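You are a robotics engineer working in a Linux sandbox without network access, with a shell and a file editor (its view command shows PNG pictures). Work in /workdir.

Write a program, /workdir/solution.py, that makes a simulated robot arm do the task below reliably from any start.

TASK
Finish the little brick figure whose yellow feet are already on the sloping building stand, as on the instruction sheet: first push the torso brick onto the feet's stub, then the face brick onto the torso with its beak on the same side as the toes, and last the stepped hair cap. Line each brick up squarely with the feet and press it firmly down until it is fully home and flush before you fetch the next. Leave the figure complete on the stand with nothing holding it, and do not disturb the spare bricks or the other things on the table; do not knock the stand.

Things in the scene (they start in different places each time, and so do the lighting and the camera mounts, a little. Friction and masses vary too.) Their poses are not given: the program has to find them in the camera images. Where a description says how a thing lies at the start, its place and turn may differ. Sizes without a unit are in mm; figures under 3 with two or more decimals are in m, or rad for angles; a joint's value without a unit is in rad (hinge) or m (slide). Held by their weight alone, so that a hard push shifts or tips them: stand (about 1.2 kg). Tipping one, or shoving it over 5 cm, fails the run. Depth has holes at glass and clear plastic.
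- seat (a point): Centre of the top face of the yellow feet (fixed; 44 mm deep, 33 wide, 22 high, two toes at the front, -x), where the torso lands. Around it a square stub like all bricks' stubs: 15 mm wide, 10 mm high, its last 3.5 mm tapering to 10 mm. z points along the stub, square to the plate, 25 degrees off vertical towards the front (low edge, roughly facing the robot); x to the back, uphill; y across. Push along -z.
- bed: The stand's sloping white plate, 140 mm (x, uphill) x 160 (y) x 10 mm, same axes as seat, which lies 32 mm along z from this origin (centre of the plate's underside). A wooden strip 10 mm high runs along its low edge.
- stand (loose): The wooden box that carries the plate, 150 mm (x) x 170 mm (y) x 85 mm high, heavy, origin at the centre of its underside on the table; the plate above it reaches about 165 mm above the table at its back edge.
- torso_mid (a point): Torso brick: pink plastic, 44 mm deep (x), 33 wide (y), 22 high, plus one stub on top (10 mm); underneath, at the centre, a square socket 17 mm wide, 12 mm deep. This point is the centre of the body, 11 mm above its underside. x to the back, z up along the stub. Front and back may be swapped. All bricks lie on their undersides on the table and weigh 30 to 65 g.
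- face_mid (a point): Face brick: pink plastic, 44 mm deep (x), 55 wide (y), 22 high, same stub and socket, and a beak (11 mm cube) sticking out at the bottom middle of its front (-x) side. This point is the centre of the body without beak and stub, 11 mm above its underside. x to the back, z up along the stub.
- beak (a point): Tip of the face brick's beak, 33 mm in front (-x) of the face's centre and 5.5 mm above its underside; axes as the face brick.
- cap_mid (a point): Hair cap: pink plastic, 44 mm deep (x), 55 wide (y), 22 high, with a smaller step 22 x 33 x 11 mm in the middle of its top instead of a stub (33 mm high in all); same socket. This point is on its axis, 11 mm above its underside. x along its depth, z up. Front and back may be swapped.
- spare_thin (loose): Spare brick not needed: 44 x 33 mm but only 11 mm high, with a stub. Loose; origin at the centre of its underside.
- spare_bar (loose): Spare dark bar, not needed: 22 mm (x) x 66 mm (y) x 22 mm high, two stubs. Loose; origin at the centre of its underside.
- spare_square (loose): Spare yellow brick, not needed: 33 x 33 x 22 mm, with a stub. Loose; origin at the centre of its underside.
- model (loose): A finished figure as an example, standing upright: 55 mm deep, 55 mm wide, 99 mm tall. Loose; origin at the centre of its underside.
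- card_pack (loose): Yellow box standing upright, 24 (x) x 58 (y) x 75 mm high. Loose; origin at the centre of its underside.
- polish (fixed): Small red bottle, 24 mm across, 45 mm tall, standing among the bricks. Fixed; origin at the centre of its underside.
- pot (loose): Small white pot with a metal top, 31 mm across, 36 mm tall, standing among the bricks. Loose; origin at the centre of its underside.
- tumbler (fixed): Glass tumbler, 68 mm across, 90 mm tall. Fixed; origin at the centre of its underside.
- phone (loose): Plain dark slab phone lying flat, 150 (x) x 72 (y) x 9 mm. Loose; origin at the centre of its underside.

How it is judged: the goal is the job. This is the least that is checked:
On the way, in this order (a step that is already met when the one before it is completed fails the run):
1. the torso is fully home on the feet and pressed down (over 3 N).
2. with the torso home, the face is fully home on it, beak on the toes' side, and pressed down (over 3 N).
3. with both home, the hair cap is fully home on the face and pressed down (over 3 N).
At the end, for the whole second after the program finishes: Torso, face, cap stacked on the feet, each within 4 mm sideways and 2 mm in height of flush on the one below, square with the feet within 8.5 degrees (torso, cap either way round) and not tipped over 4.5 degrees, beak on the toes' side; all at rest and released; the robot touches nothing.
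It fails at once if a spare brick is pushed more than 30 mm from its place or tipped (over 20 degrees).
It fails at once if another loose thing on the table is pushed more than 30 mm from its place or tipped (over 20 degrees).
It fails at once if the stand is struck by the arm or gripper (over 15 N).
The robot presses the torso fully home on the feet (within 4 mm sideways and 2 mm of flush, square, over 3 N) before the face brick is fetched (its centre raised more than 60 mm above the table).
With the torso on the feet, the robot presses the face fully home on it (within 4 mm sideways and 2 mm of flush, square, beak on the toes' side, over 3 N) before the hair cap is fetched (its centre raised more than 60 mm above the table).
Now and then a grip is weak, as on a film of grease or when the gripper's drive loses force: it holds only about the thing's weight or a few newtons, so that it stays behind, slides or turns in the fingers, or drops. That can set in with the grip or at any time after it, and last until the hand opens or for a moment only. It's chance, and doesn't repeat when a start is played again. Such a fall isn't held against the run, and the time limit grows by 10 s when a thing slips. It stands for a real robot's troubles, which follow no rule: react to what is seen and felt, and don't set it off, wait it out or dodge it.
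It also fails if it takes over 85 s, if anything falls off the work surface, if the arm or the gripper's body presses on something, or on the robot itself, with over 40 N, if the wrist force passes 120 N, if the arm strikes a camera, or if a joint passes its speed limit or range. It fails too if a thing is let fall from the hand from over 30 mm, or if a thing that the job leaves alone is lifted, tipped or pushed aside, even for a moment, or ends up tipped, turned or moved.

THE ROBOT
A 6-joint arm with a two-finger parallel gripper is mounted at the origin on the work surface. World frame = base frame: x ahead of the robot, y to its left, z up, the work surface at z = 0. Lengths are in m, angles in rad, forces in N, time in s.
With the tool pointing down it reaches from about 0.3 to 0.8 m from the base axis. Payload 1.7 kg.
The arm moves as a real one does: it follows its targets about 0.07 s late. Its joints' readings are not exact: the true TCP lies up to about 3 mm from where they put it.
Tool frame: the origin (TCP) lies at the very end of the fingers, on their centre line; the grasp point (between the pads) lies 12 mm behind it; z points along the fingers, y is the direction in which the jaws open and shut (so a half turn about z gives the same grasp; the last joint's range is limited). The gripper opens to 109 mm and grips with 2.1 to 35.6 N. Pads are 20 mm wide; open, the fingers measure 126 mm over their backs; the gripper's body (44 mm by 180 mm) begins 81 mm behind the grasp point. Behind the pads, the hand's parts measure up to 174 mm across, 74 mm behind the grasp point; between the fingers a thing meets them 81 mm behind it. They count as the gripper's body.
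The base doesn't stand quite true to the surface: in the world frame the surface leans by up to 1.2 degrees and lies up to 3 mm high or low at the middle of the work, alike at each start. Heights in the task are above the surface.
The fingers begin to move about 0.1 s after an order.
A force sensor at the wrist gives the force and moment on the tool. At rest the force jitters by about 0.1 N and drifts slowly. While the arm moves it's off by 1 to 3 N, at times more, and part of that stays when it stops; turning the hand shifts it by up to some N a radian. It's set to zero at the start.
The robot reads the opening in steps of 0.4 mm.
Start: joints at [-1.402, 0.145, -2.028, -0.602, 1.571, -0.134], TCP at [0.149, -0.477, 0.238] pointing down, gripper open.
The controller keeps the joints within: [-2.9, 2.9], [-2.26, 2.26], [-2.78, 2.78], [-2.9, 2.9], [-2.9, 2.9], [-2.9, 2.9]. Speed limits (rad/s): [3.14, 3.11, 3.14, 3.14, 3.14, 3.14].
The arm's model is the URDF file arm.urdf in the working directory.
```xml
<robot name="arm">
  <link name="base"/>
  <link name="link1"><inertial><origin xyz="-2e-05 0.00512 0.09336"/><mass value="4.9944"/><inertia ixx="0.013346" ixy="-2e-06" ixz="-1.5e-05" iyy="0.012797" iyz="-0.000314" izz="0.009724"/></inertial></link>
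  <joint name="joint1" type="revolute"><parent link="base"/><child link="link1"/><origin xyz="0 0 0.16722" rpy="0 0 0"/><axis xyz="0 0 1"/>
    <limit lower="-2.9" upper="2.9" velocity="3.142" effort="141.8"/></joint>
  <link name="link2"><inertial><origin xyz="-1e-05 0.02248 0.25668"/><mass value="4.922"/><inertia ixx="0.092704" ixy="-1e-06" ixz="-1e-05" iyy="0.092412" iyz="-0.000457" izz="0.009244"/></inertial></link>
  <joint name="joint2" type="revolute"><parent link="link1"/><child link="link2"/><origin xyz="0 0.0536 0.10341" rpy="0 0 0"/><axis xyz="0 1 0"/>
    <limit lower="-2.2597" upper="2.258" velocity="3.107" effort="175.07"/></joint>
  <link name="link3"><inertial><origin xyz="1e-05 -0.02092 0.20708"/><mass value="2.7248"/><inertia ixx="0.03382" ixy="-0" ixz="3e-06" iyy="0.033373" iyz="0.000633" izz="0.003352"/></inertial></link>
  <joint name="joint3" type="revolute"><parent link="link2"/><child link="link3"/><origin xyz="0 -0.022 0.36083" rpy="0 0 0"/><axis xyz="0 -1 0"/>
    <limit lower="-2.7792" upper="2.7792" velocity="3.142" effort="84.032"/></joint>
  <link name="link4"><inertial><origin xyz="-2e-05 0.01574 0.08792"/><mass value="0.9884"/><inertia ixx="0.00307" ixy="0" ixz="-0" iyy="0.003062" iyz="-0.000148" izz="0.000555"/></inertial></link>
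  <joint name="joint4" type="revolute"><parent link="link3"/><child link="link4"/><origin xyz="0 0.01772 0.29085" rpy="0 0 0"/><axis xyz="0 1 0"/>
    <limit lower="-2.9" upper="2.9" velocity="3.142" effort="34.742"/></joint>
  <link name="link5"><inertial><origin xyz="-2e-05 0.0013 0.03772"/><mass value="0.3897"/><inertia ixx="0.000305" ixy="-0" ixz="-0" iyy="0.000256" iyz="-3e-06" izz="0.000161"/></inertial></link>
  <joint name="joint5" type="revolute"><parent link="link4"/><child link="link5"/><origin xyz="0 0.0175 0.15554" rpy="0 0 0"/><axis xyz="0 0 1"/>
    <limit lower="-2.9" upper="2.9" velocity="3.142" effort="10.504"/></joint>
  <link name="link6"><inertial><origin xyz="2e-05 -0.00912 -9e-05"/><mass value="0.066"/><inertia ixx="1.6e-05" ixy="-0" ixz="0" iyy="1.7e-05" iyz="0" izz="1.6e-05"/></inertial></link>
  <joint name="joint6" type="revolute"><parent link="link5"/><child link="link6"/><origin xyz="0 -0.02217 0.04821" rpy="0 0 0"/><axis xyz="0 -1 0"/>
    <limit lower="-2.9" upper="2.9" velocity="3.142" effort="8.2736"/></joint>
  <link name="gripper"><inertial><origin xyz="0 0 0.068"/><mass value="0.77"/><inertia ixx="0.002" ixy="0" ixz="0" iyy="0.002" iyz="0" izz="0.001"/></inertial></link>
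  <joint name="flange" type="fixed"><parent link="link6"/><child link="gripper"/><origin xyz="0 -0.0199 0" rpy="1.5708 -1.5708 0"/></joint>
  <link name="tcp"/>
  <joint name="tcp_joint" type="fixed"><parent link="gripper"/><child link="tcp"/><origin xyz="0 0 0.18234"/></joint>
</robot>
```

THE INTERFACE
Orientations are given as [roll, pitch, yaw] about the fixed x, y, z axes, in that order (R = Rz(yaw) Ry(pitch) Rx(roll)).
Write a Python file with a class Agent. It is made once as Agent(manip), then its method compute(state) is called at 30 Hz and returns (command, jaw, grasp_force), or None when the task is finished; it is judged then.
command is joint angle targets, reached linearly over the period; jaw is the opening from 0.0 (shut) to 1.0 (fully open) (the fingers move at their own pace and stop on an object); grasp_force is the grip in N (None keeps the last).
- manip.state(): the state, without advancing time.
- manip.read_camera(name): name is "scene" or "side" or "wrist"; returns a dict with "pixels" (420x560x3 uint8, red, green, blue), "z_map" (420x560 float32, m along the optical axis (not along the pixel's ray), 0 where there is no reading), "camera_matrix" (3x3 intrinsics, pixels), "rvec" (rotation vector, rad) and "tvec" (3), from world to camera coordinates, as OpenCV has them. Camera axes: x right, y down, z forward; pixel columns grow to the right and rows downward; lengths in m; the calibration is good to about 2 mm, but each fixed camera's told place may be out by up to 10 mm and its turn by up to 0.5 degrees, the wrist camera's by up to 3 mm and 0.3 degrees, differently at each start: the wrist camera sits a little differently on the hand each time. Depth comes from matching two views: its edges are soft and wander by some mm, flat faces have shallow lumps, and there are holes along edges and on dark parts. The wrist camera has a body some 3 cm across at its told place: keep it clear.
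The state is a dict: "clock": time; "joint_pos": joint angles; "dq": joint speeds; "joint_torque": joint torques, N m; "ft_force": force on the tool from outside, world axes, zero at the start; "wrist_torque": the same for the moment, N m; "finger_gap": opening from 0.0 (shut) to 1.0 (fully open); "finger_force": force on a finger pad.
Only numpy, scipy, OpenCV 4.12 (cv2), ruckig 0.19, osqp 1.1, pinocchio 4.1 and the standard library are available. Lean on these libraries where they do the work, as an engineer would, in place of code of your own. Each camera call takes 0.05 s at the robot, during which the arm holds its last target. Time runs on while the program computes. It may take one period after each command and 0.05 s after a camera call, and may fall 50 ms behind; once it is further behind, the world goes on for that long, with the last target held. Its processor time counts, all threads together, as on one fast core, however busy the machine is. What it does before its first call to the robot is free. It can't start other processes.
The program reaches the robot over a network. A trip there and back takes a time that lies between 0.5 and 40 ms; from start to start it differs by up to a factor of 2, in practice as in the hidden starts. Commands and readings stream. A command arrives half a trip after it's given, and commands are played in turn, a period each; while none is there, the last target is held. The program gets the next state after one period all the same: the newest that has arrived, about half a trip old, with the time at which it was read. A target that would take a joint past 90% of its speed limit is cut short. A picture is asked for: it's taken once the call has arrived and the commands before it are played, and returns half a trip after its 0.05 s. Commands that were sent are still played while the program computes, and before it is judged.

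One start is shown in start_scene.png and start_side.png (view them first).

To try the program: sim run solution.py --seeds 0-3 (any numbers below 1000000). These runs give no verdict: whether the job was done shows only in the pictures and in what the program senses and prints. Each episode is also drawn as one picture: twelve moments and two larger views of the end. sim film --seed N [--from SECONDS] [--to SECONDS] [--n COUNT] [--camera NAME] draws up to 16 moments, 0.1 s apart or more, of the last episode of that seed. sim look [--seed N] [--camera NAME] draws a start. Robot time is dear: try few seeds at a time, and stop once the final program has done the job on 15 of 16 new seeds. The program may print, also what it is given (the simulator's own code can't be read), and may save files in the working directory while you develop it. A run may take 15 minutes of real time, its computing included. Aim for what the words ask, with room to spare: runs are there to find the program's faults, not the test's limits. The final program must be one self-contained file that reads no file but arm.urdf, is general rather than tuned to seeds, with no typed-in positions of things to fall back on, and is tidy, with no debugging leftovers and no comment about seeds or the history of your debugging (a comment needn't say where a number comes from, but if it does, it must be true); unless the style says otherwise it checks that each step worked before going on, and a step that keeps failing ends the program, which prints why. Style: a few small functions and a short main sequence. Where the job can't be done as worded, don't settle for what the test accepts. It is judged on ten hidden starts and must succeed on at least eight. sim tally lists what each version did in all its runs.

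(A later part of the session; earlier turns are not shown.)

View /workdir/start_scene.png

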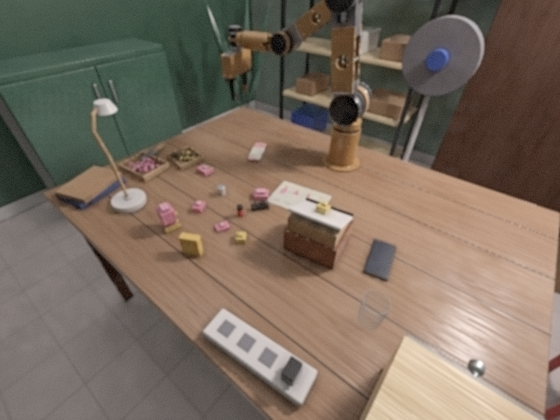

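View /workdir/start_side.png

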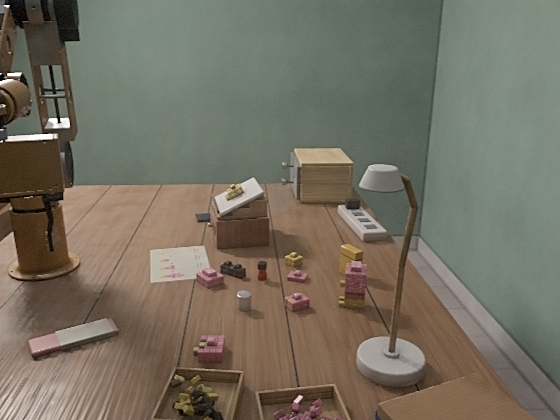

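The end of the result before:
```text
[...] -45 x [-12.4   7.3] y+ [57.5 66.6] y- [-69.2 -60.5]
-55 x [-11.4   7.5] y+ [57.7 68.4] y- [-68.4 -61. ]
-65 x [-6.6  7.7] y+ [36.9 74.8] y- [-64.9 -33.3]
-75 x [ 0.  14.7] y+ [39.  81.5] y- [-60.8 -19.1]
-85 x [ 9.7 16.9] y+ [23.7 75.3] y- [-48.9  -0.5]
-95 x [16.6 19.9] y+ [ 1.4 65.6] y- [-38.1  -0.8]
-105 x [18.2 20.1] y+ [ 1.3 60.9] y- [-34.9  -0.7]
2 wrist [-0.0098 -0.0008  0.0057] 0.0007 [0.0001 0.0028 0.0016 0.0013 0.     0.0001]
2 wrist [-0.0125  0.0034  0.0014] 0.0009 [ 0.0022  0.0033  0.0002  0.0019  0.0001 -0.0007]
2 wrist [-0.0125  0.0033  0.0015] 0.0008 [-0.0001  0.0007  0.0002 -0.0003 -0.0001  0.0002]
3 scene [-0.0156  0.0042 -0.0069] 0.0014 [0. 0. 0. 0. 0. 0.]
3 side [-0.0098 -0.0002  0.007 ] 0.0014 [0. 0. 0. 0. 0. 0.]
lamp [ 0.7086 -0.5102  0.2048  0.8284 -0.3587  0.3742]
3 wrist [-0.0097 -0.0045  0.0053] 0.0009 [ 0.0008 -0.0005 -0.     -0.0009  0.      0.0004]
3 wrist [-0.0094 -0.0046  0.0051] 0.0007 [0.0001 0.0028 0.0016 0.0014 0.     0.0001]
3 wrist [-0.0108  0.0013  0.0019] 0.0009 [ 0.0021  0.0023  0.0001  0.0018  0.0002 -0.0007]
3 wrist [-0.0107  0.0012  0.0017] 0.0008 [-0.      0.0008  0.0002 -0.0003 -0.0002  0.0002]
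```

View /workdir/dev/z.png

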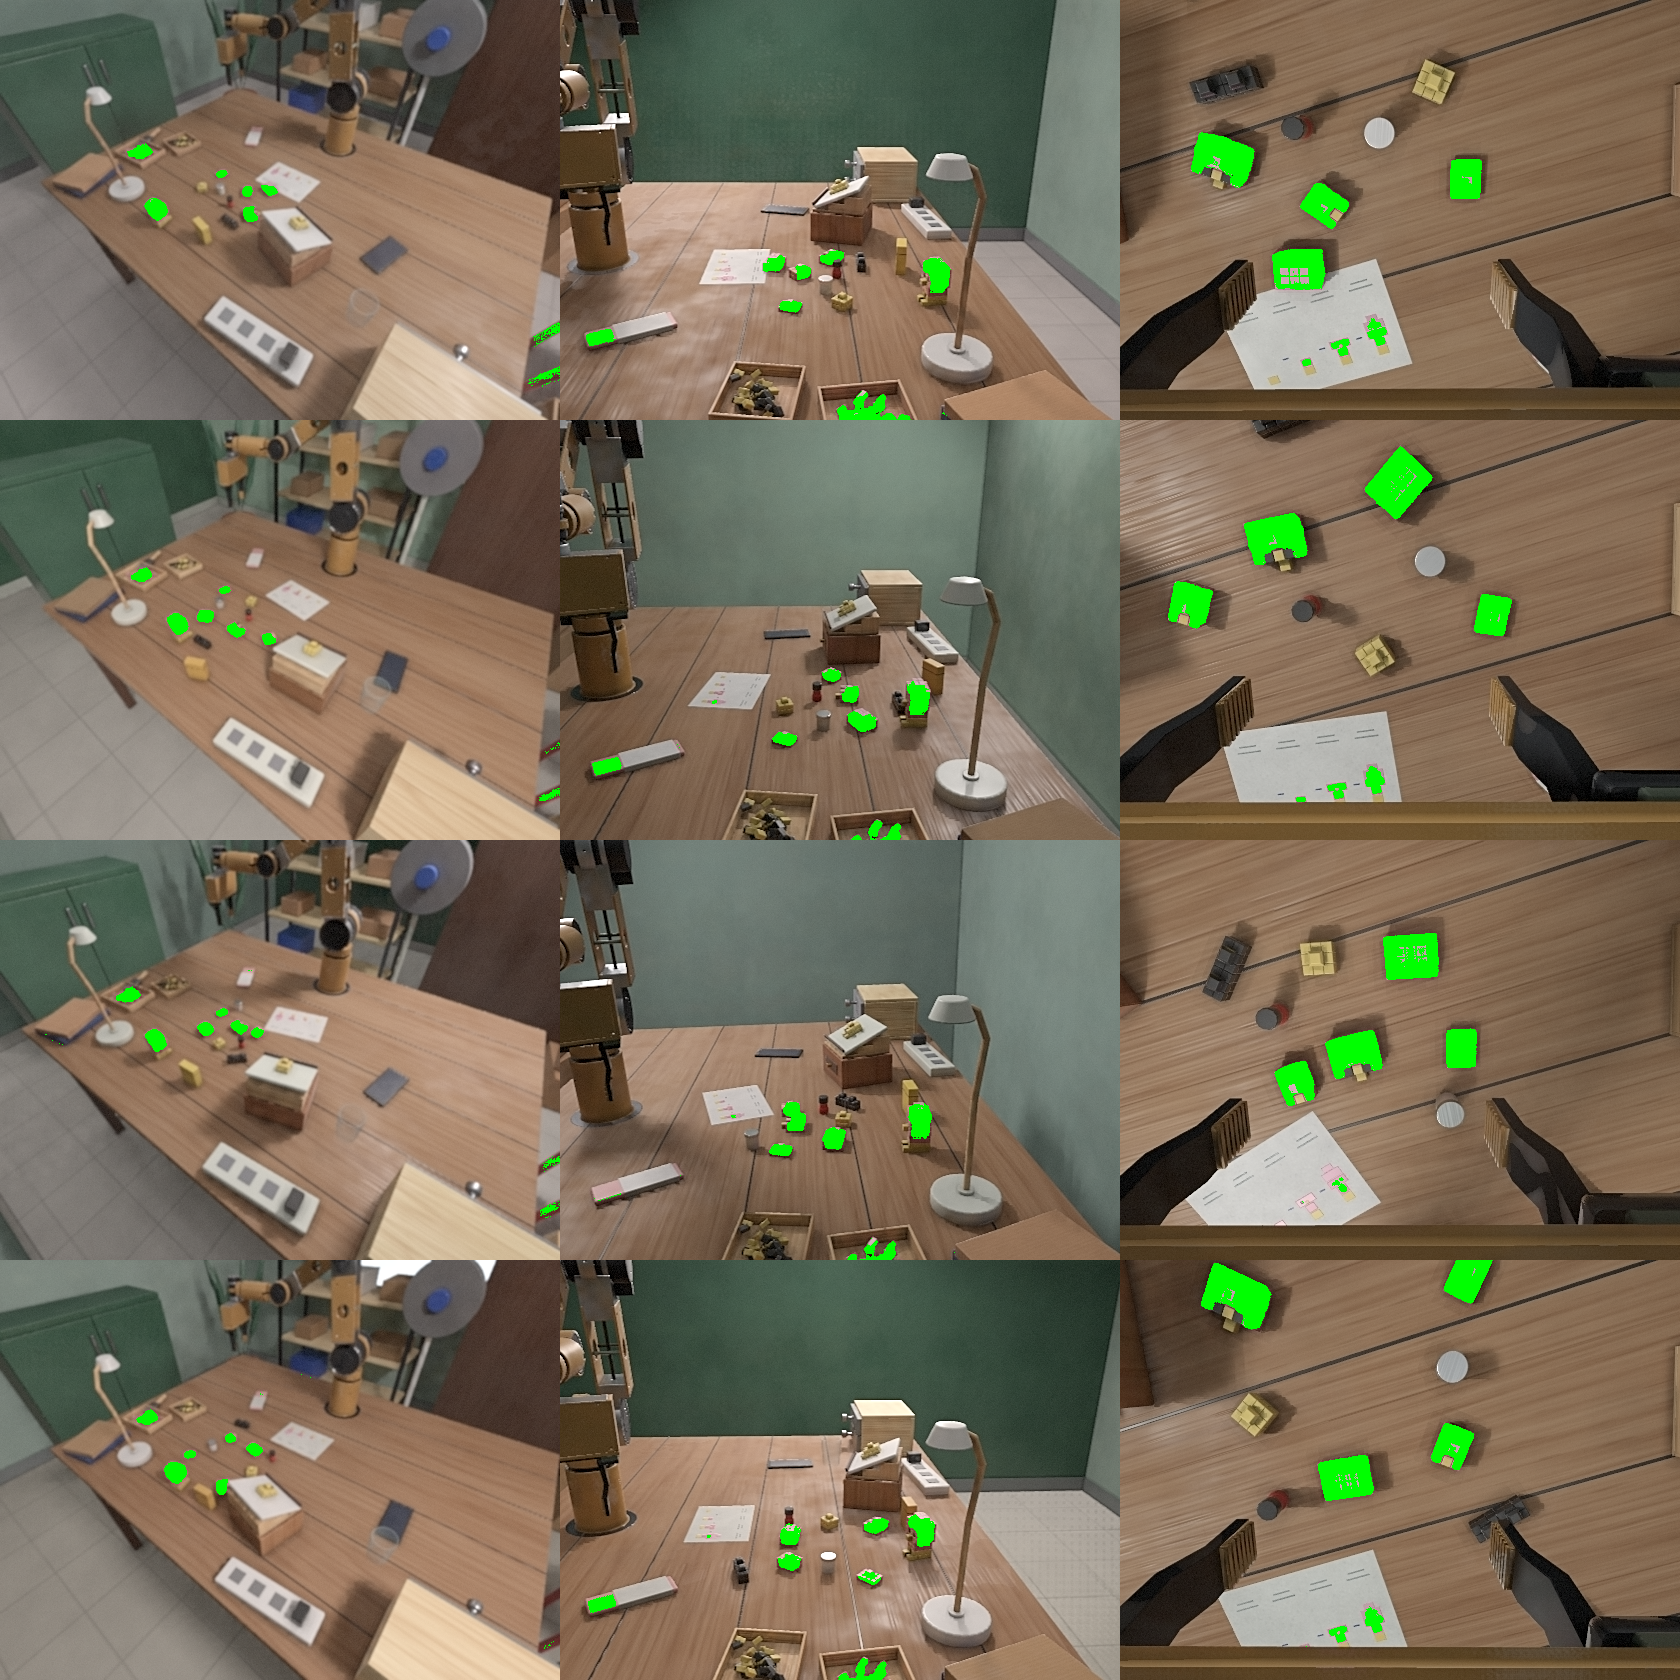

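```bash
cd /workdir; cat > solution.py <<'E'
"""Build the brick figure: torso, face and hair cap onto the feet on the sloping stand.

The fixed cameras say roughly where things are. The wrist camera measures the feet, each
brick on the table, the brick in the fingers and the finished joint, by fitting box models
to its depth picture. Bricks are pressed home under force control.

Poses are pinocchio SE3s. A brick's origin is the centre of its underside.
"""
from collections import namedtuple
from itertools import product

import cv2
import numpy as np
import pinocchio as pin
from ruckig import InputParameter, Ruckig, Trajectory
from scipy.optimize import least_squares
from scipy.spatial.transform import Rotation

DT = 1 / 30
MM = 1e-3
UP = np.array([0.0, 0.0, 1.0])
JAW_SPAN = 109 * MM
JAW_MARGIN = 18 * MM          # opening beyond the brick's width
TIP_HEIGHT = 5 * MM           # fingertips above the underside of the brick they hold
BRICK_HEIGHT = 22 * MM
TRAVEL_HEIGHT = 0.21          # fingertips clear the stand's plate and the things on the table
GRIP_FORCE = 30.0
PRESS_FORCE = 10.0
BUMP_FORCE = 8.0
ATTEMPTS = 5
FINGERS_DOWN = np.diag([1.0, -1.0, -1.0])
CUBE_TURNS = Rotation.create_group("O").as_matrix()


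class Failure(Exception):
    """The job cannot go on."""


class Setback(Exception):
    """This attempt at a brick did not work; another may."""


# ---------------------------------------------------------------- shapes

def boxes(*rows):
    """A shape from rows of (x0, x1, y0, y1, z0, z1) in mm, as array[box, axis, low/high]."""
    return np.array(rows, float).reshape(-1, 3, 2) * MM


Brick = namedtuple("Brick", "name shape reversible")
STUB = (-7.5, 7.5, -7.5, 7.5, 11, 29), (-5.8, 5.8, -5.8, 5.8, 11, 32)
NARROW, WIDE = (-22, 22, -16.5, 16.5, 0, 22), (-22, 22, -27.5, 27.5, 0, 22)
BRICKS = (Brick("torso", boxes(NARROW, *STUB), True),
          Brick("face", boxes(WIDE, *STUB, (-33, -11, -5.5, 5.5, 0, 11)), False),
          Brick("cap", boxes(WIDE, (-11, 11, -16.5, 16.5, 11, 33)), True))
FEET = boxes(NARROW, *STUB, (-27.5, 0, -16.5, 16.5, 0, 11))
PLATE = boxes((-70, 70, -80, 80, -10, 0))


def hand_shape(opening):
    """Pads, fingers, knuckles, body and camera in the tool frame."""
    half = opening / MM / 2
    return boxes((-10, 10, -half - 9, half + 9, -35, 0), (-11, 11, -half - 16, half + 16, -70, -30),
                 (-18, 18, -half - 33, half + 33, -95, -68), (-22, 22, -90, 90, -230, -90),
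                 (20, 90, -7, 33, -230, -142))


def distance(shape, pose, points):
    """Signed distance from world points to the shape at this pose."""
    local = ((points - pose.translation) @ pose.rotation)[:, None]
    out = np.maximum(shape[..., 0] - local, local - shape[..., 1])
    return (np.linalg.norm(np.maximum(out, 0), axis=2) + np.minimum(out.max(2), 0)).min(1)


def corners(shape, pose):
    return np.array([c for box in shape for c in product(*box)]) @ pose.rotation.T + pose.translation


def shifted(pose, offset):
    return pin.SE3(pose.rotation, pose.translation + offset)


def raised(pose, height):
    """The pose moved along its own z."""
    return shifted(pose, pose.rotation[:, 2] * height)


def frame(z, towards_x, origin):
    y = np.cross(z, towards_x)
    y /= np.linalg.norm(y)
    return pin.SE3(np.column_stack([np.cross(y, z), y, z]), np.asarray(origin, float))


def tool_over(pose, height):
    """Tool pose on the z axis of `pose`, pointing at it."""
    return pose * pin.SE3(FINGERS_DOWN, UP * height)


def turn(axis, degrees):
    return pin.utils.rotate(axis, np.radians(degrees))


def facing(brick, pose, rotation):
    """Of a reversible brick's two equal poses, the one nearer to this rotation."""
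    if brick.reversible and pose.rotation[:, 0] @ rotation[:, 0] < 0:
        return pin.SE3(pose.rotation @ turn("z", 180), pose.translation)
    return pose


def misfit(pose, goal):
    """Sideways offset and height (m), tilt and twist (degrees) of a pose from its goal."""
    error = goal.actInv(pose)
    tilt = np.arccos(min(error.rotation[2, 2], 1))
    twist = np.arctan2(error.rotation[1, 0], error.rotation[0, 0])
    return np.hypot(*error.translation[:2]), error.translation[2], *np.degrees([tilt, abs(twist)])


# ---------------------------------------------------------------- vision

def thinned(items, count):
    return items[::max(1, len(items) // count)]


def main_plane(points, tolerance):
    """Upward normal, centre and inliers of the plane that holds most of the points."""
    points = thinned(points, 2000)
    a, b, c = points[np.random.default_rng(0).integers(len(points), size=(3, 60))]
    normals = np.cross(b - a, c - a)
    normals /= np.linalg.norm(normals, axis=1, keepdims=True) + 1e-12
    near = (abs(points @ normals.T - (a * normals).sum(1)) < tolerance) & normals.any(1)
    inliers = points[near[:, near.sum(0).argmax()]]
    for _ in range(2):
        centre = inliers.mean(0)
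        normal = np.linalg.eigh(np.cov(inliers.T))[1][:, 0]
        inliers = points[abs((points - centre) @ normal) < tolerance]
    return normal * np.sign(normal[2]), centre, inliers


class View:
    """One camera picture as world points, with the table's plane and colour masks."""

    def __init__(self, shot):
        rotation = cv2.Rodrigues(np.asarray(shot["rvec"], float))[0]
        self.eye = -rotation.T @ np.ravel(shot["tvec"])
        self.projection = np.asarray(shot["camera_matrix"]) @ rotation
        self.depth = shot["z_map"]
        rows, cols = np.indices(self.depth.shape)
        self.rays = np.dstack([cols, rows, np.ones_like(rows)]) @ np.linalg.inv(self.projection).T
        self.points = self.eye + self.rays * self.depth[..., None]
        self.valid = self.depth > 0
        low = self.valid & (abs(self.points[..., 2]) < 0.03)
        self.normal, self.on_table, _ = main_plane(self.points[low], 3 * MM)
        self.height = self.above_table(self.points)
        red, green, blue = shot["pixels"].astype(np.float32).transpose(2, 0, 1)
        self.pink = (self.valid & (self.height > 4 * MM) & (red > 50)
                     & (green < 0.88 * red) & (blue > green - 0.03 * red))
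        self.white = self.valid & (red > 90) & (abs(red - blue) < 0.2 * red) & (green > 0.88 * red)

    def above_table(self, points):
        return (points - self.on_table) @ self.normal

    def window(self, centre, radius):
        """The picture's slices that cover a ball."""
        col, row, depth = self.projection @ (centre - self.eye)
        reach = radius * np.linalg.norm(self.projection[1]) / depth
        return tuple(slice(max(0, int(c / depth - reach)), max(0, int(c / depth + reach))) for c in (row, col))

    def blobs(self, mask, least):
        """Point sets of the mask's connected regions, largest first."""
        count, labels, stats, _ = cv2.connectedComponentsWithStats(mask.astype(np.uint8))
        areas = stats[:, cv2.CC_STAT_AREA]
        return [self.points[labels == k] for k in sorted(range(1, count), key=lambda k: -areas[k])
                if areas[k] >= least]

    def ignore(self, shape, pose):
        """Take a known brick out of the pink mask."""
        self.pink[self.pink] = distance(shape, pose, self.points[self.pink]) > 2.5 * MM

    def obstacles(self):
        """Points standing on the table, without the hand's own."""
        return self.points[self.valid & (self.height > 5 * MM) & (self.depth > 0.2)][::3]


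def fit(shape, pose, points, gates=(8 * MM, 3 * MM)):
    """Move the shape onto the points that lie near it."""
    def moved(step):
        return pose * pin.exp6(step * [1, 1, 1, 40, 40, 40])

    for gate in gates:
        near = thinned(points[abs(distance(shape, pose, points)) < gate], 1200)
        if len(near) < 30:
            break
        pose = moved(least_squares(lambda step: distance(shape, moved(step), near), np.zeros(6),
                                   loss="soft_l1", f_scale=gate / 5, x_scale=MM, ftol=1e-3,
                                   gtol=None, max_nfev=15).x)
    return pose


def likeness(shape, pose, view):
    """0 to 1: how well the depth picture agrees with the shape standing at this pose."""
    if view.above_table(corners(shape, pose)).min() < -6 * MM:
        return 0.0
    window = view.window(pose.act(UP * 11 * MM), 55 * MM)
    step = max(1, (window[0].stop - window[0].start) // 35)
    rays, depth, points, pink = (a[window][::step, ::step][view.valid[window][::step, ::step]]
                                 for a in (view.rays, view.depth, view.points, view.pink))
    crossings = (shape - pose.actInv(view.eye)[:, None]) / (rays @ pose.rotation)[:, None, :, None]
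    enter, leave = crossings.min(3).max(2), crossings.max(3).min(2)
    expected = np.where(enter < leave, enter, np.inf).min(1)
    covered, gap = np.isfinite(expected), distance(shape, pose, points)
    agree = (covered & (abs(gap) < 2.5 * MM)).sum()
    missing = (covered & (depth > expected) & (abs(gap) > 2.5 * MM)).sum()
    extra = (pink & (abs(gap) > 2.5 * MM) & (gap < 14 * MM)).sum()
    return agree / max(agree + missing + extra, 0.6 * covered.sum(), 60)


def guesses(shape, blob):
    """Poses that put each side of a brick, each way round, on the blob's main face."""
    normal, centre, inliers = main_plane(blob, 1.5 * MM)
    plane = frame(normal, np.array([1.0, 0.01, 0.0]), centre)
    middle, _, angle = cv2.minAreaRect(((inliers - centre) @ plane.rotation)[:, :2].astype(np.float32))
    face = plane * pin.SE3(turn("z", angle), np.array([*middle, 0.0]))
    body_centre, half_size = shape[0].mean(1), np.ptp(shape[0], axis=1) / 2
    return [face * pin.SE3(r, -r @ body_centre - UP * (abs(r[2]) @ half_size)) for r in CUBE_TURNS]


def identify(blob, view):
    """(likeness, brick, pose) of the brick that explains a pink blob best."""
    fits = []
    for brick in BRICKS:
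        score, pose = max(((likeness(brick.shape, g, view), g) for g in guesses(brick.shape, blob)),
                          key=lambda scored: scored[0])
        if score > 0.5:
            pose = fit(brick.shape, pose, blob)
            score = likeness(brick.shape, pose, view)
        fits.append((score, brick, pose))
    return max(fits, key=lambda scored: scored[0])


def detect(brick, view, near, allowed):
    """The brick's pose, lying any way up, among the pink blobs; those nearest to `near` first."""
    blobs = [blob for blob in view.blobs(view.pink, 250) if allowed(blob)]
    for blob in sorted(blobs, key=lambda blob: np.linalg.norm(blob.mean(0) - near)):
        score, kind, pose = identify(blob, view)
        if kind is brick and score > 0.75:
            return pose
    return None


def track(brick, view, expected):
    """The brick's pose close to where it is expected, or None."""
    pose = fit(brick.shape, expected, view.points[view.pink])
    if likeness(brick.shape, pose, view) < 0.85:
        centre = expected.translation
        pose = detect(brick, view, centre, lambda blob: np.linalg.norm(blob.mean(0) - centre) < 0.06)
    return pose and facing(brick, pose, expected.rotation)


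def in_reach(points):
    return (points[..., 0] > 0.25) & (np.hypot(points[..., 0], points[..., 1]) < 0.85)


def rough_feet(views):
    """Pose of the feet, from the white plate sloping at 25 degrees in a fixed camera."""
    for view in views:
        for blob in view.blobs(view.white & in_reach(view.points) & (abs(view.height - 0.135) < 0.045), 300):
            normal, _, inliers = main_plane(blob, 3 * MM)
            if abs(np.degrees(np.arccos(normal @ view.normal)) - 25) < 6:
                axes = frame(normal, view.normal, np.zeros(3)).rotation
                return pin.SE3(axes, axes @ np.percentile(inliers @ axes, [2, 98], axis=0).mean(0))
    raise Failure("the stand's plate is not to be seen")


def measure_feet(view, feet):
    """Pose of the feet in a wrist picture: axes from the plate's slope, place from the feet."""
    points = view.points[view.valid]
    plate = view.points[view.white]
    plate = plate[distance(PLATE, feet, plate) < 15 * MM]
    if len(plate) < 2000:
        raise Failure("the stand's plate is not where the fixed cameras showed it")
    normal, centre, _ = main_plane(plate, 1.5 * MM)
    points = points[(abs((points - centre) @ normal - 20 * MM) < 16 * MM)
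                    & (np.linalg.norm(points - feet.translation, axis=1) < 0.06)]
    if len(points) < 500:
        raise Failure("there are no feet on the plate")
    middle = np.median(points, axis=0)
    feet = frame(normal, view.normal, middle - normal * ((middle - centre) @ normal))
    seat = fit(FEET, feet, points).act(UP * BRICK_HEIGHT)
    return pin.SE3(feet.rotation, seat - normal * BRICK_HEIGHT)


def pink_spots(views):
    """Places of low pink things within reach, as the fixed cameras see them."""
    spots = []
    for view in views:
        for blob in view.blobs(view.pink & in_reach(view.points), 25):
            spot = blob.mean(0)
            if view.above_table(blob).max() < 0.06 and all(np.linalg.norm(spot - s) > 0.04 for s in spots):
                spots.append(spot)
    if not spots:
        raise Failure("no pink bricks are to be seen")
    return spots


# ---------------------------------------------------------------- the arm

class Arm:
    """Motion, gripper and cameras. The moving methods are generators of commands."""

    def __init__(self, manip):
        self.model = pin.buildModelFromUrdf("arm.urdf")
        self.data = self.model.createData()
        self.tcp = self.model.getFrameId("tcp")
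        self.manip = manip
        self.state = manip.state()
        self.q = np.array(self.state["joint_pos"])
        self.home = self.q.copy()
        self.opening = JAW_SPAN
        self.last_held_at = None

    def fk(self, q):
        pin.framesForwardKinematics(self.model, self.data, q)
        return self.data.oMf[self.tcp].copy()

    def ik(self, tool, q=None):
        """Joints for a tool pose, elbow up, or None if it is out of range."""
        if q is None:
            q = self.home.copy()
            q[0] = np.arctan2(tool.translation[1], tool.translation[0])
            q[5] = (q[0] - np.arctan2(-tool.rotation[0, 1], tool.rotation[1, 1])) % (2 * np.pi) - np.pi
        for _ in range(40):
            error = pin.log6(self.fk(q).actInv(tool)).vector
            if np.linalg.norm(error) < 1e-5:
                inside = (abs(q) < self.model.upperPositionLimit - 0.04).all()
                return q if inside and q[2] < -0.25 else None
            jacobian = pin.computeFrameJacobian(self.model, self.data, q, self.tcp)
            step = np.linalg.solve(jacobian.T @ jacobian + 1e-6 * np.eye(6), jacobian.T @ error)
            q = q + step / max(1, abs(step).max() / 0.4)
        return None

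    def reaches(self, *tools):
        return all(self.ik(tool) is not None for tool in tools)

    @property
    def tool(self):
        return self.fk(np.asarray(self.state["joint_pos"]))

    @property
    def force(self):
        return np.array(self.state["ft_force"])

    @property
    def holding(self):
        return self.opening == 0 and self.state["finger_gap"] * JAW_SPAN > 5 * MM

    def send(self, q):
        if q is None:
            raise Failure("the way leads out of the arm's range")
        self.q = q
        yield q, self.opening / JAW_SPAN, GRIP_FORCE
        if self.holding:
            self.last_held_at = self.tool.translation

    def wait(self, seconds):
        for _ in range(round(seconds / DT)):
            yield from self.send(self.q)

    def move(self, tool):
        """Joint-space move through free space."""
        goal = self.ik(tool)
        if goal is None:
            raise Failure("a place is out of the arm's range")
        for q in profile(self.q, goal, [1.3, 1.3, 1.5, 2, 2, 2.4], [3, 3, 4, 5, 5, 7]):
            yield from self.send(q)

    def glide(self, tool, speed=0.35, limit=np.inf):
        """Straight move. Stops and returns False if the force changes by more than `limit`."""
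        start, calm = self.fk(self.q), self.force
        offset = tool.translation - start.translation
        spin = pin.log3(start.rotation.T @ tool.rotation)
        length = max(np.linalg.norm(offset), 0.25 * np.linalg.norm(spin), 1e-4)
        for share, in profile([0.0], [1.0], [speed / length], [1.2 / length]):
            pose = pin.SE3(start.rotation @ pin.exp3(share * spin), start.translation + share * offset)
            yield from self.send(self.ik(pose, self.q))
            if np.linalg.norm(self.force - calm) > limit:
                return False
        return True

    def jaws(self, opening):
        """Open or shut the fingers and wait until they stand still."""
        self.opening = opening
        yield from self.wait(0.2)
        for _ in range(20):
            before = self.state["finger_gap"]
            yield from self.wait(0.1)
            if abs(self.state["finger_gap"] - before) * JAW_SPAN < 0.5 * MM:
                break

    def look(self):
        yield from self.wait(0.3)
        return View(self.manip.read_camera("wrist"))

    def press(self, goal):
        """Push the tool along its z to `goal`, giving way sideways. True once it bears firmly."""
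        yield from self.wait(0.2)
        calm, firm = self.force, 0
        offset = goal.actInv(self.fk(self.q)).translation.copy()
        for _ in range(round(6 / DT)):
            force = (self.force - calm) @ goal.rotation
            depth = goal.actInv(self.tool).translation[2]
            firm = firm + 1 if -force[2] > 0.8 * PRESS_FORCE else 0
            if firm >= 8 or depth > 2.5 * MM:
                break
            speed = 12 * MM if offset[2] < -2 * MM and -force[2] < 3 else 0.5 * MM * (PRESS_FORCE + force[2])
            sideways = 0.5 * MM * (force[:2] - np.clip(force[:2], -1, 1))
            offset += DT * np.array([*sideways, speed])
            yield from self.send(self.ik(shifted(goal, goal.rotation @ offset), self.q))
        return firm >= 8


def profile(start, goal, speed, acceleration):
    """Jerk-limited rest-to-rest path, one position per period."""
    request, path = InputParameter(len(start)), Trajectory(len(start))
    request.current_position, request.target_position = list(start), list(goal)
    request.max_velocity, request.max_acceleration = speed, acceleration
    request.max_jerk = [8 * a for a in acceleration]
    Ruckig(len(start)).calculate(request, path)
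    return [np.array(path.at_time(min(t, path.duration))[0]) for t in np.arange(DT, path.duration + 1.5 * DT, DT)]


# ---------------------------------------------------------------- grasp planning

Grasp = namedtuple("Grasp", "tool above opening")


def clearance(tool, opening, way_out, obstacles):
    """Room round the hand at this pose and on its way out; a few stray points are ignored."""
    obstacles = obstacles[np.linalg.norm((obstacles - tool.translation)[:, :2], axis=1) < 0.2]
    if len(obstacles) < 4:
        return np.inf
    return min(np.partition(distance(hand_shape(opening), shifted(tool, way_out * d), obstacles), 3)[3]
               for d in (0, 0.04, 0.08))


def to_travel_height(tool, way_out):
    return shifted(tool, way_out * max(0.04, (TRAVEL_HEIGHT - tool.translation[2]) / way_out[2]))


def grasps(brick, pose):
    """(cost, grasp, way out) across either pair of sides, the hand leaning if need be."""
    way_out = max((s * axis for axis in pose.rotation.T for s in (1, -1)), key=lambda axis: axis[2])
    outline = corners(brick.shape, pose)
    body = corners(brick.shape[:1], pose)
    for yaw, lean in product((0, 180, 90, -90), (0, 20, -20, 45, -45, 90, -90, 135, -135, 180)):
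        rotation = pose.rotation @ turn("z", yaw) @ turn("y", lean) @ FINGERS_DOWN
        if rotation[2, 2] > -0.6 or abs(rotation[2, 1]) > 0.55:
            continue
        across = (outline - body.mean(0)) @ rotation[:, 1]
        centre = body.mean(0) + rotation[:, 1] * (across.max() + across.min()) / 2
        tool = pin.SE3(rotation, centre + rotation[:, 2] * 12 * MM)
        lowest = (corners(hand_shape(np.ptp(across))[:1], tool) @ way_out).min()
        tool = shifted(tool, way_out * max(0, (body @ way_out).min() + TIP_HEIGHT - lowest))
        cost = abs(lean) / 10 + (yaw % 180 != 0) * (1 if brick.reversible else 4)
        yield cost, Grasp(tool, to_travel_height(tool, way_out), np.ptp(across) + JAW_MARGIN), way_out


def seating(arm, brick, hold, goal):
    """The tool pose that seats a brick held as `hold` (brick in tool frame), or None."""
    tips = corners(hand_shape(0.0)[:1], hold.inverse())
    if hold.rotation[2, 2] > -0.9 or not 1.5 * MM < tips[:, 2].min() < 15 * MM:
        return None
    turns = (0, 180) if brick.reversible else (0,)
    tools = [goal * pin.SE3(turn("z", yaw), np.zeros(3)) * hold.inverse() for yaw in turns]
    tools = [tool for tool in tools if arm.reaches(tool, shifted(tool, goal.rotation[:, 2] * 0.05))]
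    return min(tools, key=lambda tool: abs(arm.ik(tool)[5] - arm.q[5]), default=None)


def plan_grasp(arm, brick, pose, goal, obstacles):
    """The best free grasp, preferring those with which the brick can be seated directly."""
    obstacles = obstacles[distance(brick.shape, pose, obstacles) > 7 * MM]
    options = []
    for cost, grasp, way_out in grasps(brick, pose):
        if arm.reaches(grasp.tool, grasp.above):
            direct = seating(arm, brick, grasp.tool.actInv(pose), goal) is not None
            options.append((cost + 8 * (not direct) + abs(arm.ik(grasp.tool)[5]) / 3, grasp, way_out))
    best_cost, best = np.inf, None
    for cost, grasp, way_out in sorted(options, key=lambda option: option[0]):
        if cost < best_cost:
            room = clearance(grasp.tool, grasp.opening, way_out, obstacles)
            cost += max(0, 8 - room / MM) * 2
            if room > 1.5 * MM and cost < best_cost:
                best_cost, best = cost, grasp
    if best is None:
        raise Setback("there is no room for the fingers")
    return best


def free_spot(view, obstacles):
    """The point of the table in this view that is farthest from everything else."""
    table = thinned(view.points[view.valid & (abs(view.height) < 2 * MM)], 300)
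    table = table[in_reach(table) & (abs(np.hypot(table[:, 0], table[:, 1]) - 0.52) < 0.13)]
    obstacles = thinned(obstacles, 3000)
    room = np.linalg.norm(table[:, None, :2] - obstacles[:, :2], axis=2) - 0.5 * obstacles[:, 2].clip(0, 0.2)
    return table[room.min(1).argmax()]


def plan_parking(arm, brick, hold, spot):
    """Tool pose that stands the held brick on the table, as near to upright as the wrist allows."""
    options = []
    for r in CUBE_TURNS:
        pose = frame(UP, spot, spot) * pin.SE3(r, np.zeros(3))
        pose = shifted(pose, spot - pose.act(UP * 11 * MM))
        tool = pose * hold.inverse()
        lowest = min(corners(brick.shape, pose)[:, 2].min(), corners(hand_shape(0.05)[:1], tool)[:, 2].min() - 2 * MM)
        tool = shifted(tool, UP * (spot[2] - lowest))
        if tool.rotation[2, 2] < -0.55 and arm.reaches(tool, to_travel_height(tool, UP)):
            options.append((3 * r[2, 2] + r[0, 0] - 0.1 * abs(arm.ik(tool)[5]), tool))
    if not options:
        raise Failure(f"the {brick.name} cannot be set down")
    return max(options, key=lambda option: option[0])[1]


# ---------------------------------------------------------------- the job

class Agent:
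    def __init__(self, manip):
        self.arm = Arm(manip)
        self.built = []               # (brick, pose) of the bricks that are home
        self.commands = self.run()

    def compute(self, state):
        self.arm.state = state
        try:
            return next(self.commands, None)
        except Failure as failure:
            print(f"Stopped: {failure}.")
            return None

    def run(self):
        fixed = [View(self.arm.manip.read_camera(name)) for name in ("scene", "side")]
        self.spots = pink_spots(fixed)
        self.tall = np.vstack([v.points[v.valid & in_reach(v.points) & (v.height > 0.18)] for v in fixed])
        self.feet = rough_feet(fixed)
        self.survey = yield from self.look_down(np.median(self.spots, axis=0), 0.3)
        yield from self.arm.move(tool_over(self.feet, 0.085))
        self.feet = measure_feet((yield from self.arm.look()), self.feet)
        for brick in BRICKS:
            yield from self.add(brick)
        print("The figure is complete.")

    def add(self, brick):
        """Put one brick on the figure, starting again from wherever a setback leaves it."""
        below = self.built[-1][1] if self.built else self.feet
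        goal = pin.SE3(self.feet.rotation, below.act(UP * BRICK_HEIGHT))
        seen = detect(brick, self.survey, np.median(self.spots, axis=0), self.may_be_loose)
        self.hint = None if seen is None else seen.translation
        for _ in range(ATTEMPTS):
            try:
                pose, view = yield from self.find(brick)
                hold = yield from self.pick(brick, pose, goal, view)
                yield from self.insert(brick, hold, goal)
                self.built.append((brick, (yield from self.inspect(brick, goal))))
                return
            except Setback as setback:
                print(f"{self.arm.state['clock']:.1f} s, {brick.name}: {setback}")
        raise Failure(f"the {brick.name} is not home after {ATTEMPTS} attempts")

    def look(self):
        view = yield from self.arm.look()
        for brick, pose in self.built:
            view.ignore(brick.shape, pose)
        return view

    def over_stand(self, point):
        return np.linalg.norm((point - self.feet.translation)[:2]) < 0.13

    def may_be_loose(self, blob):
        """Tells loose bricks from those of the example figure, which stands taller."""
        return self.over_stand(blob.mean(0)) or np.percentile(self.survey.above_table(blob), 95) < 0.07

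    def look_down(self, spot, height):
        """A wrist picture of a place, from above."""
        if self.over_stand(spot):
            height = max(height, self.feet.translation[2] + 0.1 + BRICK_HEIGHT * len(self.built))
        pose = frame(UP, spot, [*spot[:2], height])
        for back in np.arange(0.03, 0.2, 0.03):
            tool = tool_over(shifted(pose, -back * pose.rotation[:, 0]), 0)
            if self.arm.reaches(tool) and clearance(tool, JAW_SPAN, UP, self.tall) > 0.03:
                self.arm.opening = JAW_SPAN
                yield from self.arm.move(tool)
                return (yield from self.look())
        return None

    def find(self, brick):
        """The loose brick's pose: where it was last known, else wherever there is pink."""
        def places():
            if self.hint is not None:
                yield self.hint
            yield from pink_spots([View(self.arm.manip.read_camera(name)) for name in ("scene", "side")])

        for spot in places():
            view = yield from self.look_down(spot, TRAVEL_HEIGHT + 0.02)
            pose = view and detect(brick, view, spot, self.may_be_loose)
            if pose:
                self.hint = pose.translation
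                return pose, view
        raise Failure(f"the {brick.name} is nowhere to be seen")

    def pick(self, brick, pose, goal, view):
        """Grip and lift the brick; returns its expected pose in the tool frame."""
        arm = self.arm
        grasp = plan_grasp(arm, brick, pose, goal, np.vstack([view.obstacles(), self.tall]))
        arm.opening = grasp.opening
        yield from arm.move(grasp.above)
        yield from arm.glide(pin.SE3.Interpolate(grasp.tool, grasp.above, 0.15))
        if not (yield from arm.glide(grasp.tool, 0.05, BUMP_FORCE)):
            yield from arm.glide(grasp.above)
            raise Setback("the fingers met something on the way down")
        yield from arm.jaws(0)
        yield from arm.glide(grasp.above)
        self.check_grip()
        return grasp.tool.actInv(pose)

    def check_grip(self):
        if not self.arm.holding:
            if self.arm.last_held_at is not None:
                self.hint = self.arm.last_held_at
            raise Setback("it slipped out of the fingers")

    def measure_hold(self, brick, hold):
        """The brick's pose in the tool frame, as the wrist camera sees it."""
        view = yield from self.look()
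        self.check_grip()
        tool = self.arm.tool
        pose = track(brick, view, tool * hold)
        return pose and tool.actInv(pose)

    def insert(self, brick, hold, goal):
        """Press the held brick home and let go; if that cannot be done, put it back on the table."""
        arm, axis = self.arm, goal.rotation[:, 2]
        for _ in range(2):
            tool = seating(arm, brick, hold, goal)
            if tool is None:
                break
            yield from arm.move(shifted(tool, axis * 0.05))
            seen = yield from self.measure_hold(brick, hold)
            hold = seen or hold
            tool = seen and seating(arm, brick, hold, goal)
            if tool is None:
                break
            yield from arm.glide(shifted(tool, axis * 13 * MM), 0.15)
            pressed = yield from arm.press(tool)
            hold = (yield from self.measure_hold(brick, hold)) or hold
            sideways, height, tilt, _ = misfit(arm.tool * hold, goal)
            on_stub = sideways < 4 * MM and height < 6 * MM and tilt < 10
            if on_stub:
                yield from arm.jaws(arm.state["finger_gap"] * JAW_SPAN + JAW_MARGIN)
                self.hint = goal.translation
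            yield from arm.glide(shifted(tool, axis * 0.055), 0.2)
            if on_stub and pressed:
                return
            if on_stub:
                raise Setback("the grip gave way under the push")
        yield from self.park(brick, hold)
        raise Setback("it could not be seated with this grip, so it is back on the table")

    def park(self, brick, hold):
        """Set the held brick down on a free part of the table."""
        arm = self.arm
        self.hint = free_spot(self.survey, np.vstack([self.survey.obstacles(), self.tall]))
        tool = plan_parking(arm, brick, hold, self.hint)
        yield from arm.move(to_travel_height(tool, UP))
        self.check_grip()
        yield from arm.glide(shifted(tool, UP * 0.025))
        yield from arm.glide(shifted(tool, UP * -MM), 0.02, 3.0)
        yield from arm.jaws(min(JAW_SPAN, arm.state["finger_gap"] * JAW_SPAN + 2 * JAW_MARGIN))
        yield from arm.glide(to_travel_height(tool, UP))

    def inspect(self, brick, goal):
        """The released brick's pose, if it sits flush and square."""
        view = yield from self.look()
        pose = track(brick, view, goal)
        if pose is None:
            raise Setback("it is not on the figure")
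        sideways, height, tilt, twist = misfit(pose, goal)
        if sideways > 3 * MM or abs(height) > 1.5 * MM or tilt > 3.5 or twist > 6:
            raise Setback(f"it sits {sideways / MM:.1f} mm aside, {height / MM:.1f} mm high, "
                          f"{tilt:.1f} degrees tipped and {twist:.1f} degrees turned")
        return pose
E
cat > dev/off1.py <<'E'
import sys,glob,pickle,time; sys.path.insert(0,'.')
from solution import *
np.set_printoptions(precision=4, suppress=True,linewidth=150)
def draw(im,shape,pose,v,col=(0,255,0),k=4):
    for b in shape:
        c=(corners(b[None],pose)-v.eye)@v.projection.T; c=((c[:,:2]/c[:,2:]+.5)*k).astype(int)
        for i,j in ((1,3),(3,7),(7,5),(5,1)): cv2.line(im,tuple(c[i]),tuple(c[j]),col,1)
def crop(shot,shape,pose,v):
    im=cv2.resize(shot['pixels'][...,::-1],None,fx=4,fy=4,interpolation=cv2.INTER_CUBIC); draw(im,shape,pose,v)
    c=v.projection@(pose.act(UP*.015)-v.eye); c=c[:2]/c[2]*4; s=int(.045*376/np.linalg.norm(pose.translation-v.eye)*8)
    return cv2.resize(cv2.getRectSubPix(im,(s,s),tuple(c)),(400,400),interpolation=cv2.INTER_AREA)
if __name__=='__main__':
  rows=[]
  for fn in sorted(glob.glob('dev/data/g1*')):
    d=pickle.load(open(fn,'rb')); t=time.process_time(); V=[View(c) for c in d]; print('view',(time.process_time()-t)/6)
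    print(np.array(pink_spots(V[:2])))
    f0=rough_feet(V[:2]); row=[]
    print('rough',f0.translation,pin.rpy.matrixToRpy(f0.rotation))
    for i in (4,5):
        t=time.process_time();f=measure_feet(V[i],f0); print('feet',f.translation,pin.rpy.matrixToRpy(f.rotation),time.process_time()-t)
    row.append(crop(d[5],FEET,f,V[5]))
    for i in (2,3):
        for b in V[i].blobs(V[i].pink,250):
            t=time.process_time(); s,k,p=identify(b,V[i]); print(i,len(b),round(s,2),k.name,p.translation,np.degrees(pin.rpy.matrixToRpy(p.rotation)).round(1),round(time.process_time()-t,2))
            if i==2 and s>.75: row.append(crop(d[i],k.shape,p,V[i]))
    rows.append(np.hstack((row+[0*row[0]]*4)[:4]))
  cv2.imwrite('dev/z.png',np.vstack(rows))
E
OMP_NUM_THREADS=1 python3 dev/off1.py
```

View /workdir/dev/z.png

```text
view 0.017849564999999994
[[ 0.5759 -0.0163  0.0267]
 [ 0.4316 -0.0456  0.0318]
 [ 0.4937 -0.1031  0.0288]
 [ 0.4709 -0.2624  0.0193]
 [ 0.569  -0.6143  0.024 ]]
rough [0.6145 0.1946 0.1409] [-0.0046 -0.4103 -0.3012]
feet [0.6138 0.1965 0.1353] [ 0.0026 -0.4223 -0.2887] 0.04385991
feet [0.6138 0.1955 0.1352] [ 0.0027 -0.4218 -0.2892] 0.04474955000000003
2 2163 0.96 face [ 0.5776 -0.0161  0.0067] [  0.2   0.3 -37.2] 0.12
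2 2010 0.95 cap [ 0.4333 -0.0491  0.0082] [  0.3  -1.  163.3] 0.08
2 1189 0.0 torso [ 0.4789 -0.2633  0.0178] [-178.6    0.5   71.8] 0.0
2 1173 0.93 torso [ 0.4975 -0.1046  0.007 ] [  -0.7   -0.1 -143.5] 0.08
3 3774 0.4 torso [ 0.4273 -0.0485  0.0245] [90.9  0.2 74.9] 0.06
3 3612 0.97 face [ 0.5768 -0.017   0.0066] [ -0.3  -0.6 141.7] 0.13
3 2743 0.93 torso [ 0.4965 -0.1058  0.0069] [  -0.6   -0.5 -144.6] 0.13
3 2628 0.0 torso [ 0.4772 -0.2643  0.0178] [-179.6   -0.2   73.2] 0.0
view 0.01633216500000001
[[ 0.6198 -0.221   0.0204]
 [ 0.6077 -0.082   0.02  ]
 [ 0.5701  0.0335  0.0191]
 [ 0.4563 -0.2849  0.0145]
 [ 0.587  -0.6045  0.0274]]
rough [0.6293 0.2277 0.1315] [-0.0066 -0.4138  0.0491]
feet [0.6232 0.2263 0.135 ] [ 0.0065 -0.4235  0.0474] 0.043483740000000104
feet [0.6232 0.2256 0.1351] [ 0.0067 -0.4232  0.0457] 0.05012116
2 2616 0.98 cap [ 0.6152 -0.2272  0.0048] [  -0.4   -0.6 -149.7] 0.07
2 2161 0.97 face [ 0.6001 -0.0871  0.0049] [-0.4  0.  -6.4] 0.12
2 1412 0.95 torso [0.5635 0.0307 0.0054] [  0.3  -0.5 145. ] 0.07
2 1194 0.0 torso [ 0.4512 -0.288   0.0173] [179.8  -0.7  64.9] 0.0
3 5753 0.98 cap [ 0.6143 -0.228   0.0051] [  -0.3   -0.3 -149.3] 0.09
3 5252 0.94 face [ 0.5998 -0.0879  0.0053] [ 0.1  0.  -5. ] 0.08
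3 2577 0.0 torso [ 0.4503 -0.2888  0.0176] [-179.6   -0.2   62.1] 0.0
view 0.010326698333333328
[[ 0.5658 -0.223   0.013 ]
 [ 0.4848 -0.1327  0.0128]
 [ 0.4696 -0.0588  0.0132]
 [ 0.4517 -0.2533  0.005 ]
 [ 0.5821 -0.6079  0.0111]]
rough [0.6533 0.1756 0.126 ] [ 0.0048 -0.4043  0.2814]
feet [0.646  0.1786 0.1337] [ 0.0075 -0.4251  0.267 ] 0.04370117000000029
feet [0.6458 0.1784 0.1337] [ 0.0075 -0.4241  0.2671] 0.04623610999999972
2 2332 0.88 cap [ 0.5608 -0.2248  0.0046] [  0.4  -0.5 166.7] 0.08
2 1801 0.97 face [ 0.4779 -0.1325  0.0053] [ -0.   -0.4 176. ] 0.1
2 1185 0.94 torso [ 0.4644 -0.0575  0.0055] [  0.6   0.  178.8] 0.1
2 1115 0.0 torso [ 0.4474 -0.2506  0.0166] [-179.     0.2   76.3] 0.0
3 5510 0.91 cap [ 0.5597 -0.2252  0.0049] [  0.4  -0.6 167. ] 0.06
3 3931 0.96 face [ 0.4769 -0.1331  0.0057] [-0.   0.6 -3.2] 0.1
3 2018 0.0 torso [ 0.4464 -0.2507  0.017 ] [-179.2    0.3   74.1] 0.0
3 1533 0.95 torso [ 0.4635 -0.0573  0.0059] [ -0.3  -0.  179.6] 0.12
view 0.00977790983333334
[[ 0.4765 -0.1103  0.0137]
 [ 0.4785 -0.2365  0.0094]
 [ 0.6383 -0.2975  0.0014]
 [ 0.5797 -0.6053  0.0104]
 [ 0.6902 -0.0838  0.0223]]
rough [0.7064 0.1321 0.1256] [ 0.0003 -0.4124 -0.2408]
feet [0.7039 0.1249 0.1326] [-0.0015 -0.4249 -0.2466] 0.043725309999999684
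feet [0.7037 0.1245 0.1325] [-0.0019 -0.4254 -0.2464] 0.05031500999999983
2 2594 0.92 face [ 0.6873 -0.0774  0.0031] [ -0.8   0.  -42.5] 0.13
2 2016 0.97 cap [ 0.4763 -0.1225  0.0054] [  0.8  -0.4 172.3] 0.09
2 1336 0.0 torso [ 0.6391 -0.3075  0.0156] [-179.8    0.3   45.6] 0.0
2 1196 0.97 torso [ 0.4754 -0.2462  0.0059] [  0.   -0.7 142.5] 0.09
3 4519 0.94 cap [ 0.4754 -0.1225  0.0053] [  0.5  -0.6 172.2] 0.08
3 2746 0.96 torso [ 0.4747 -0.2465  0.0058] [  0.5  -0.3 142.3] 0.1
3 1836 0.78 face [ 0.6699 -0.07    0.0029] [ 0.8  1.3 47.1] 0.13
```

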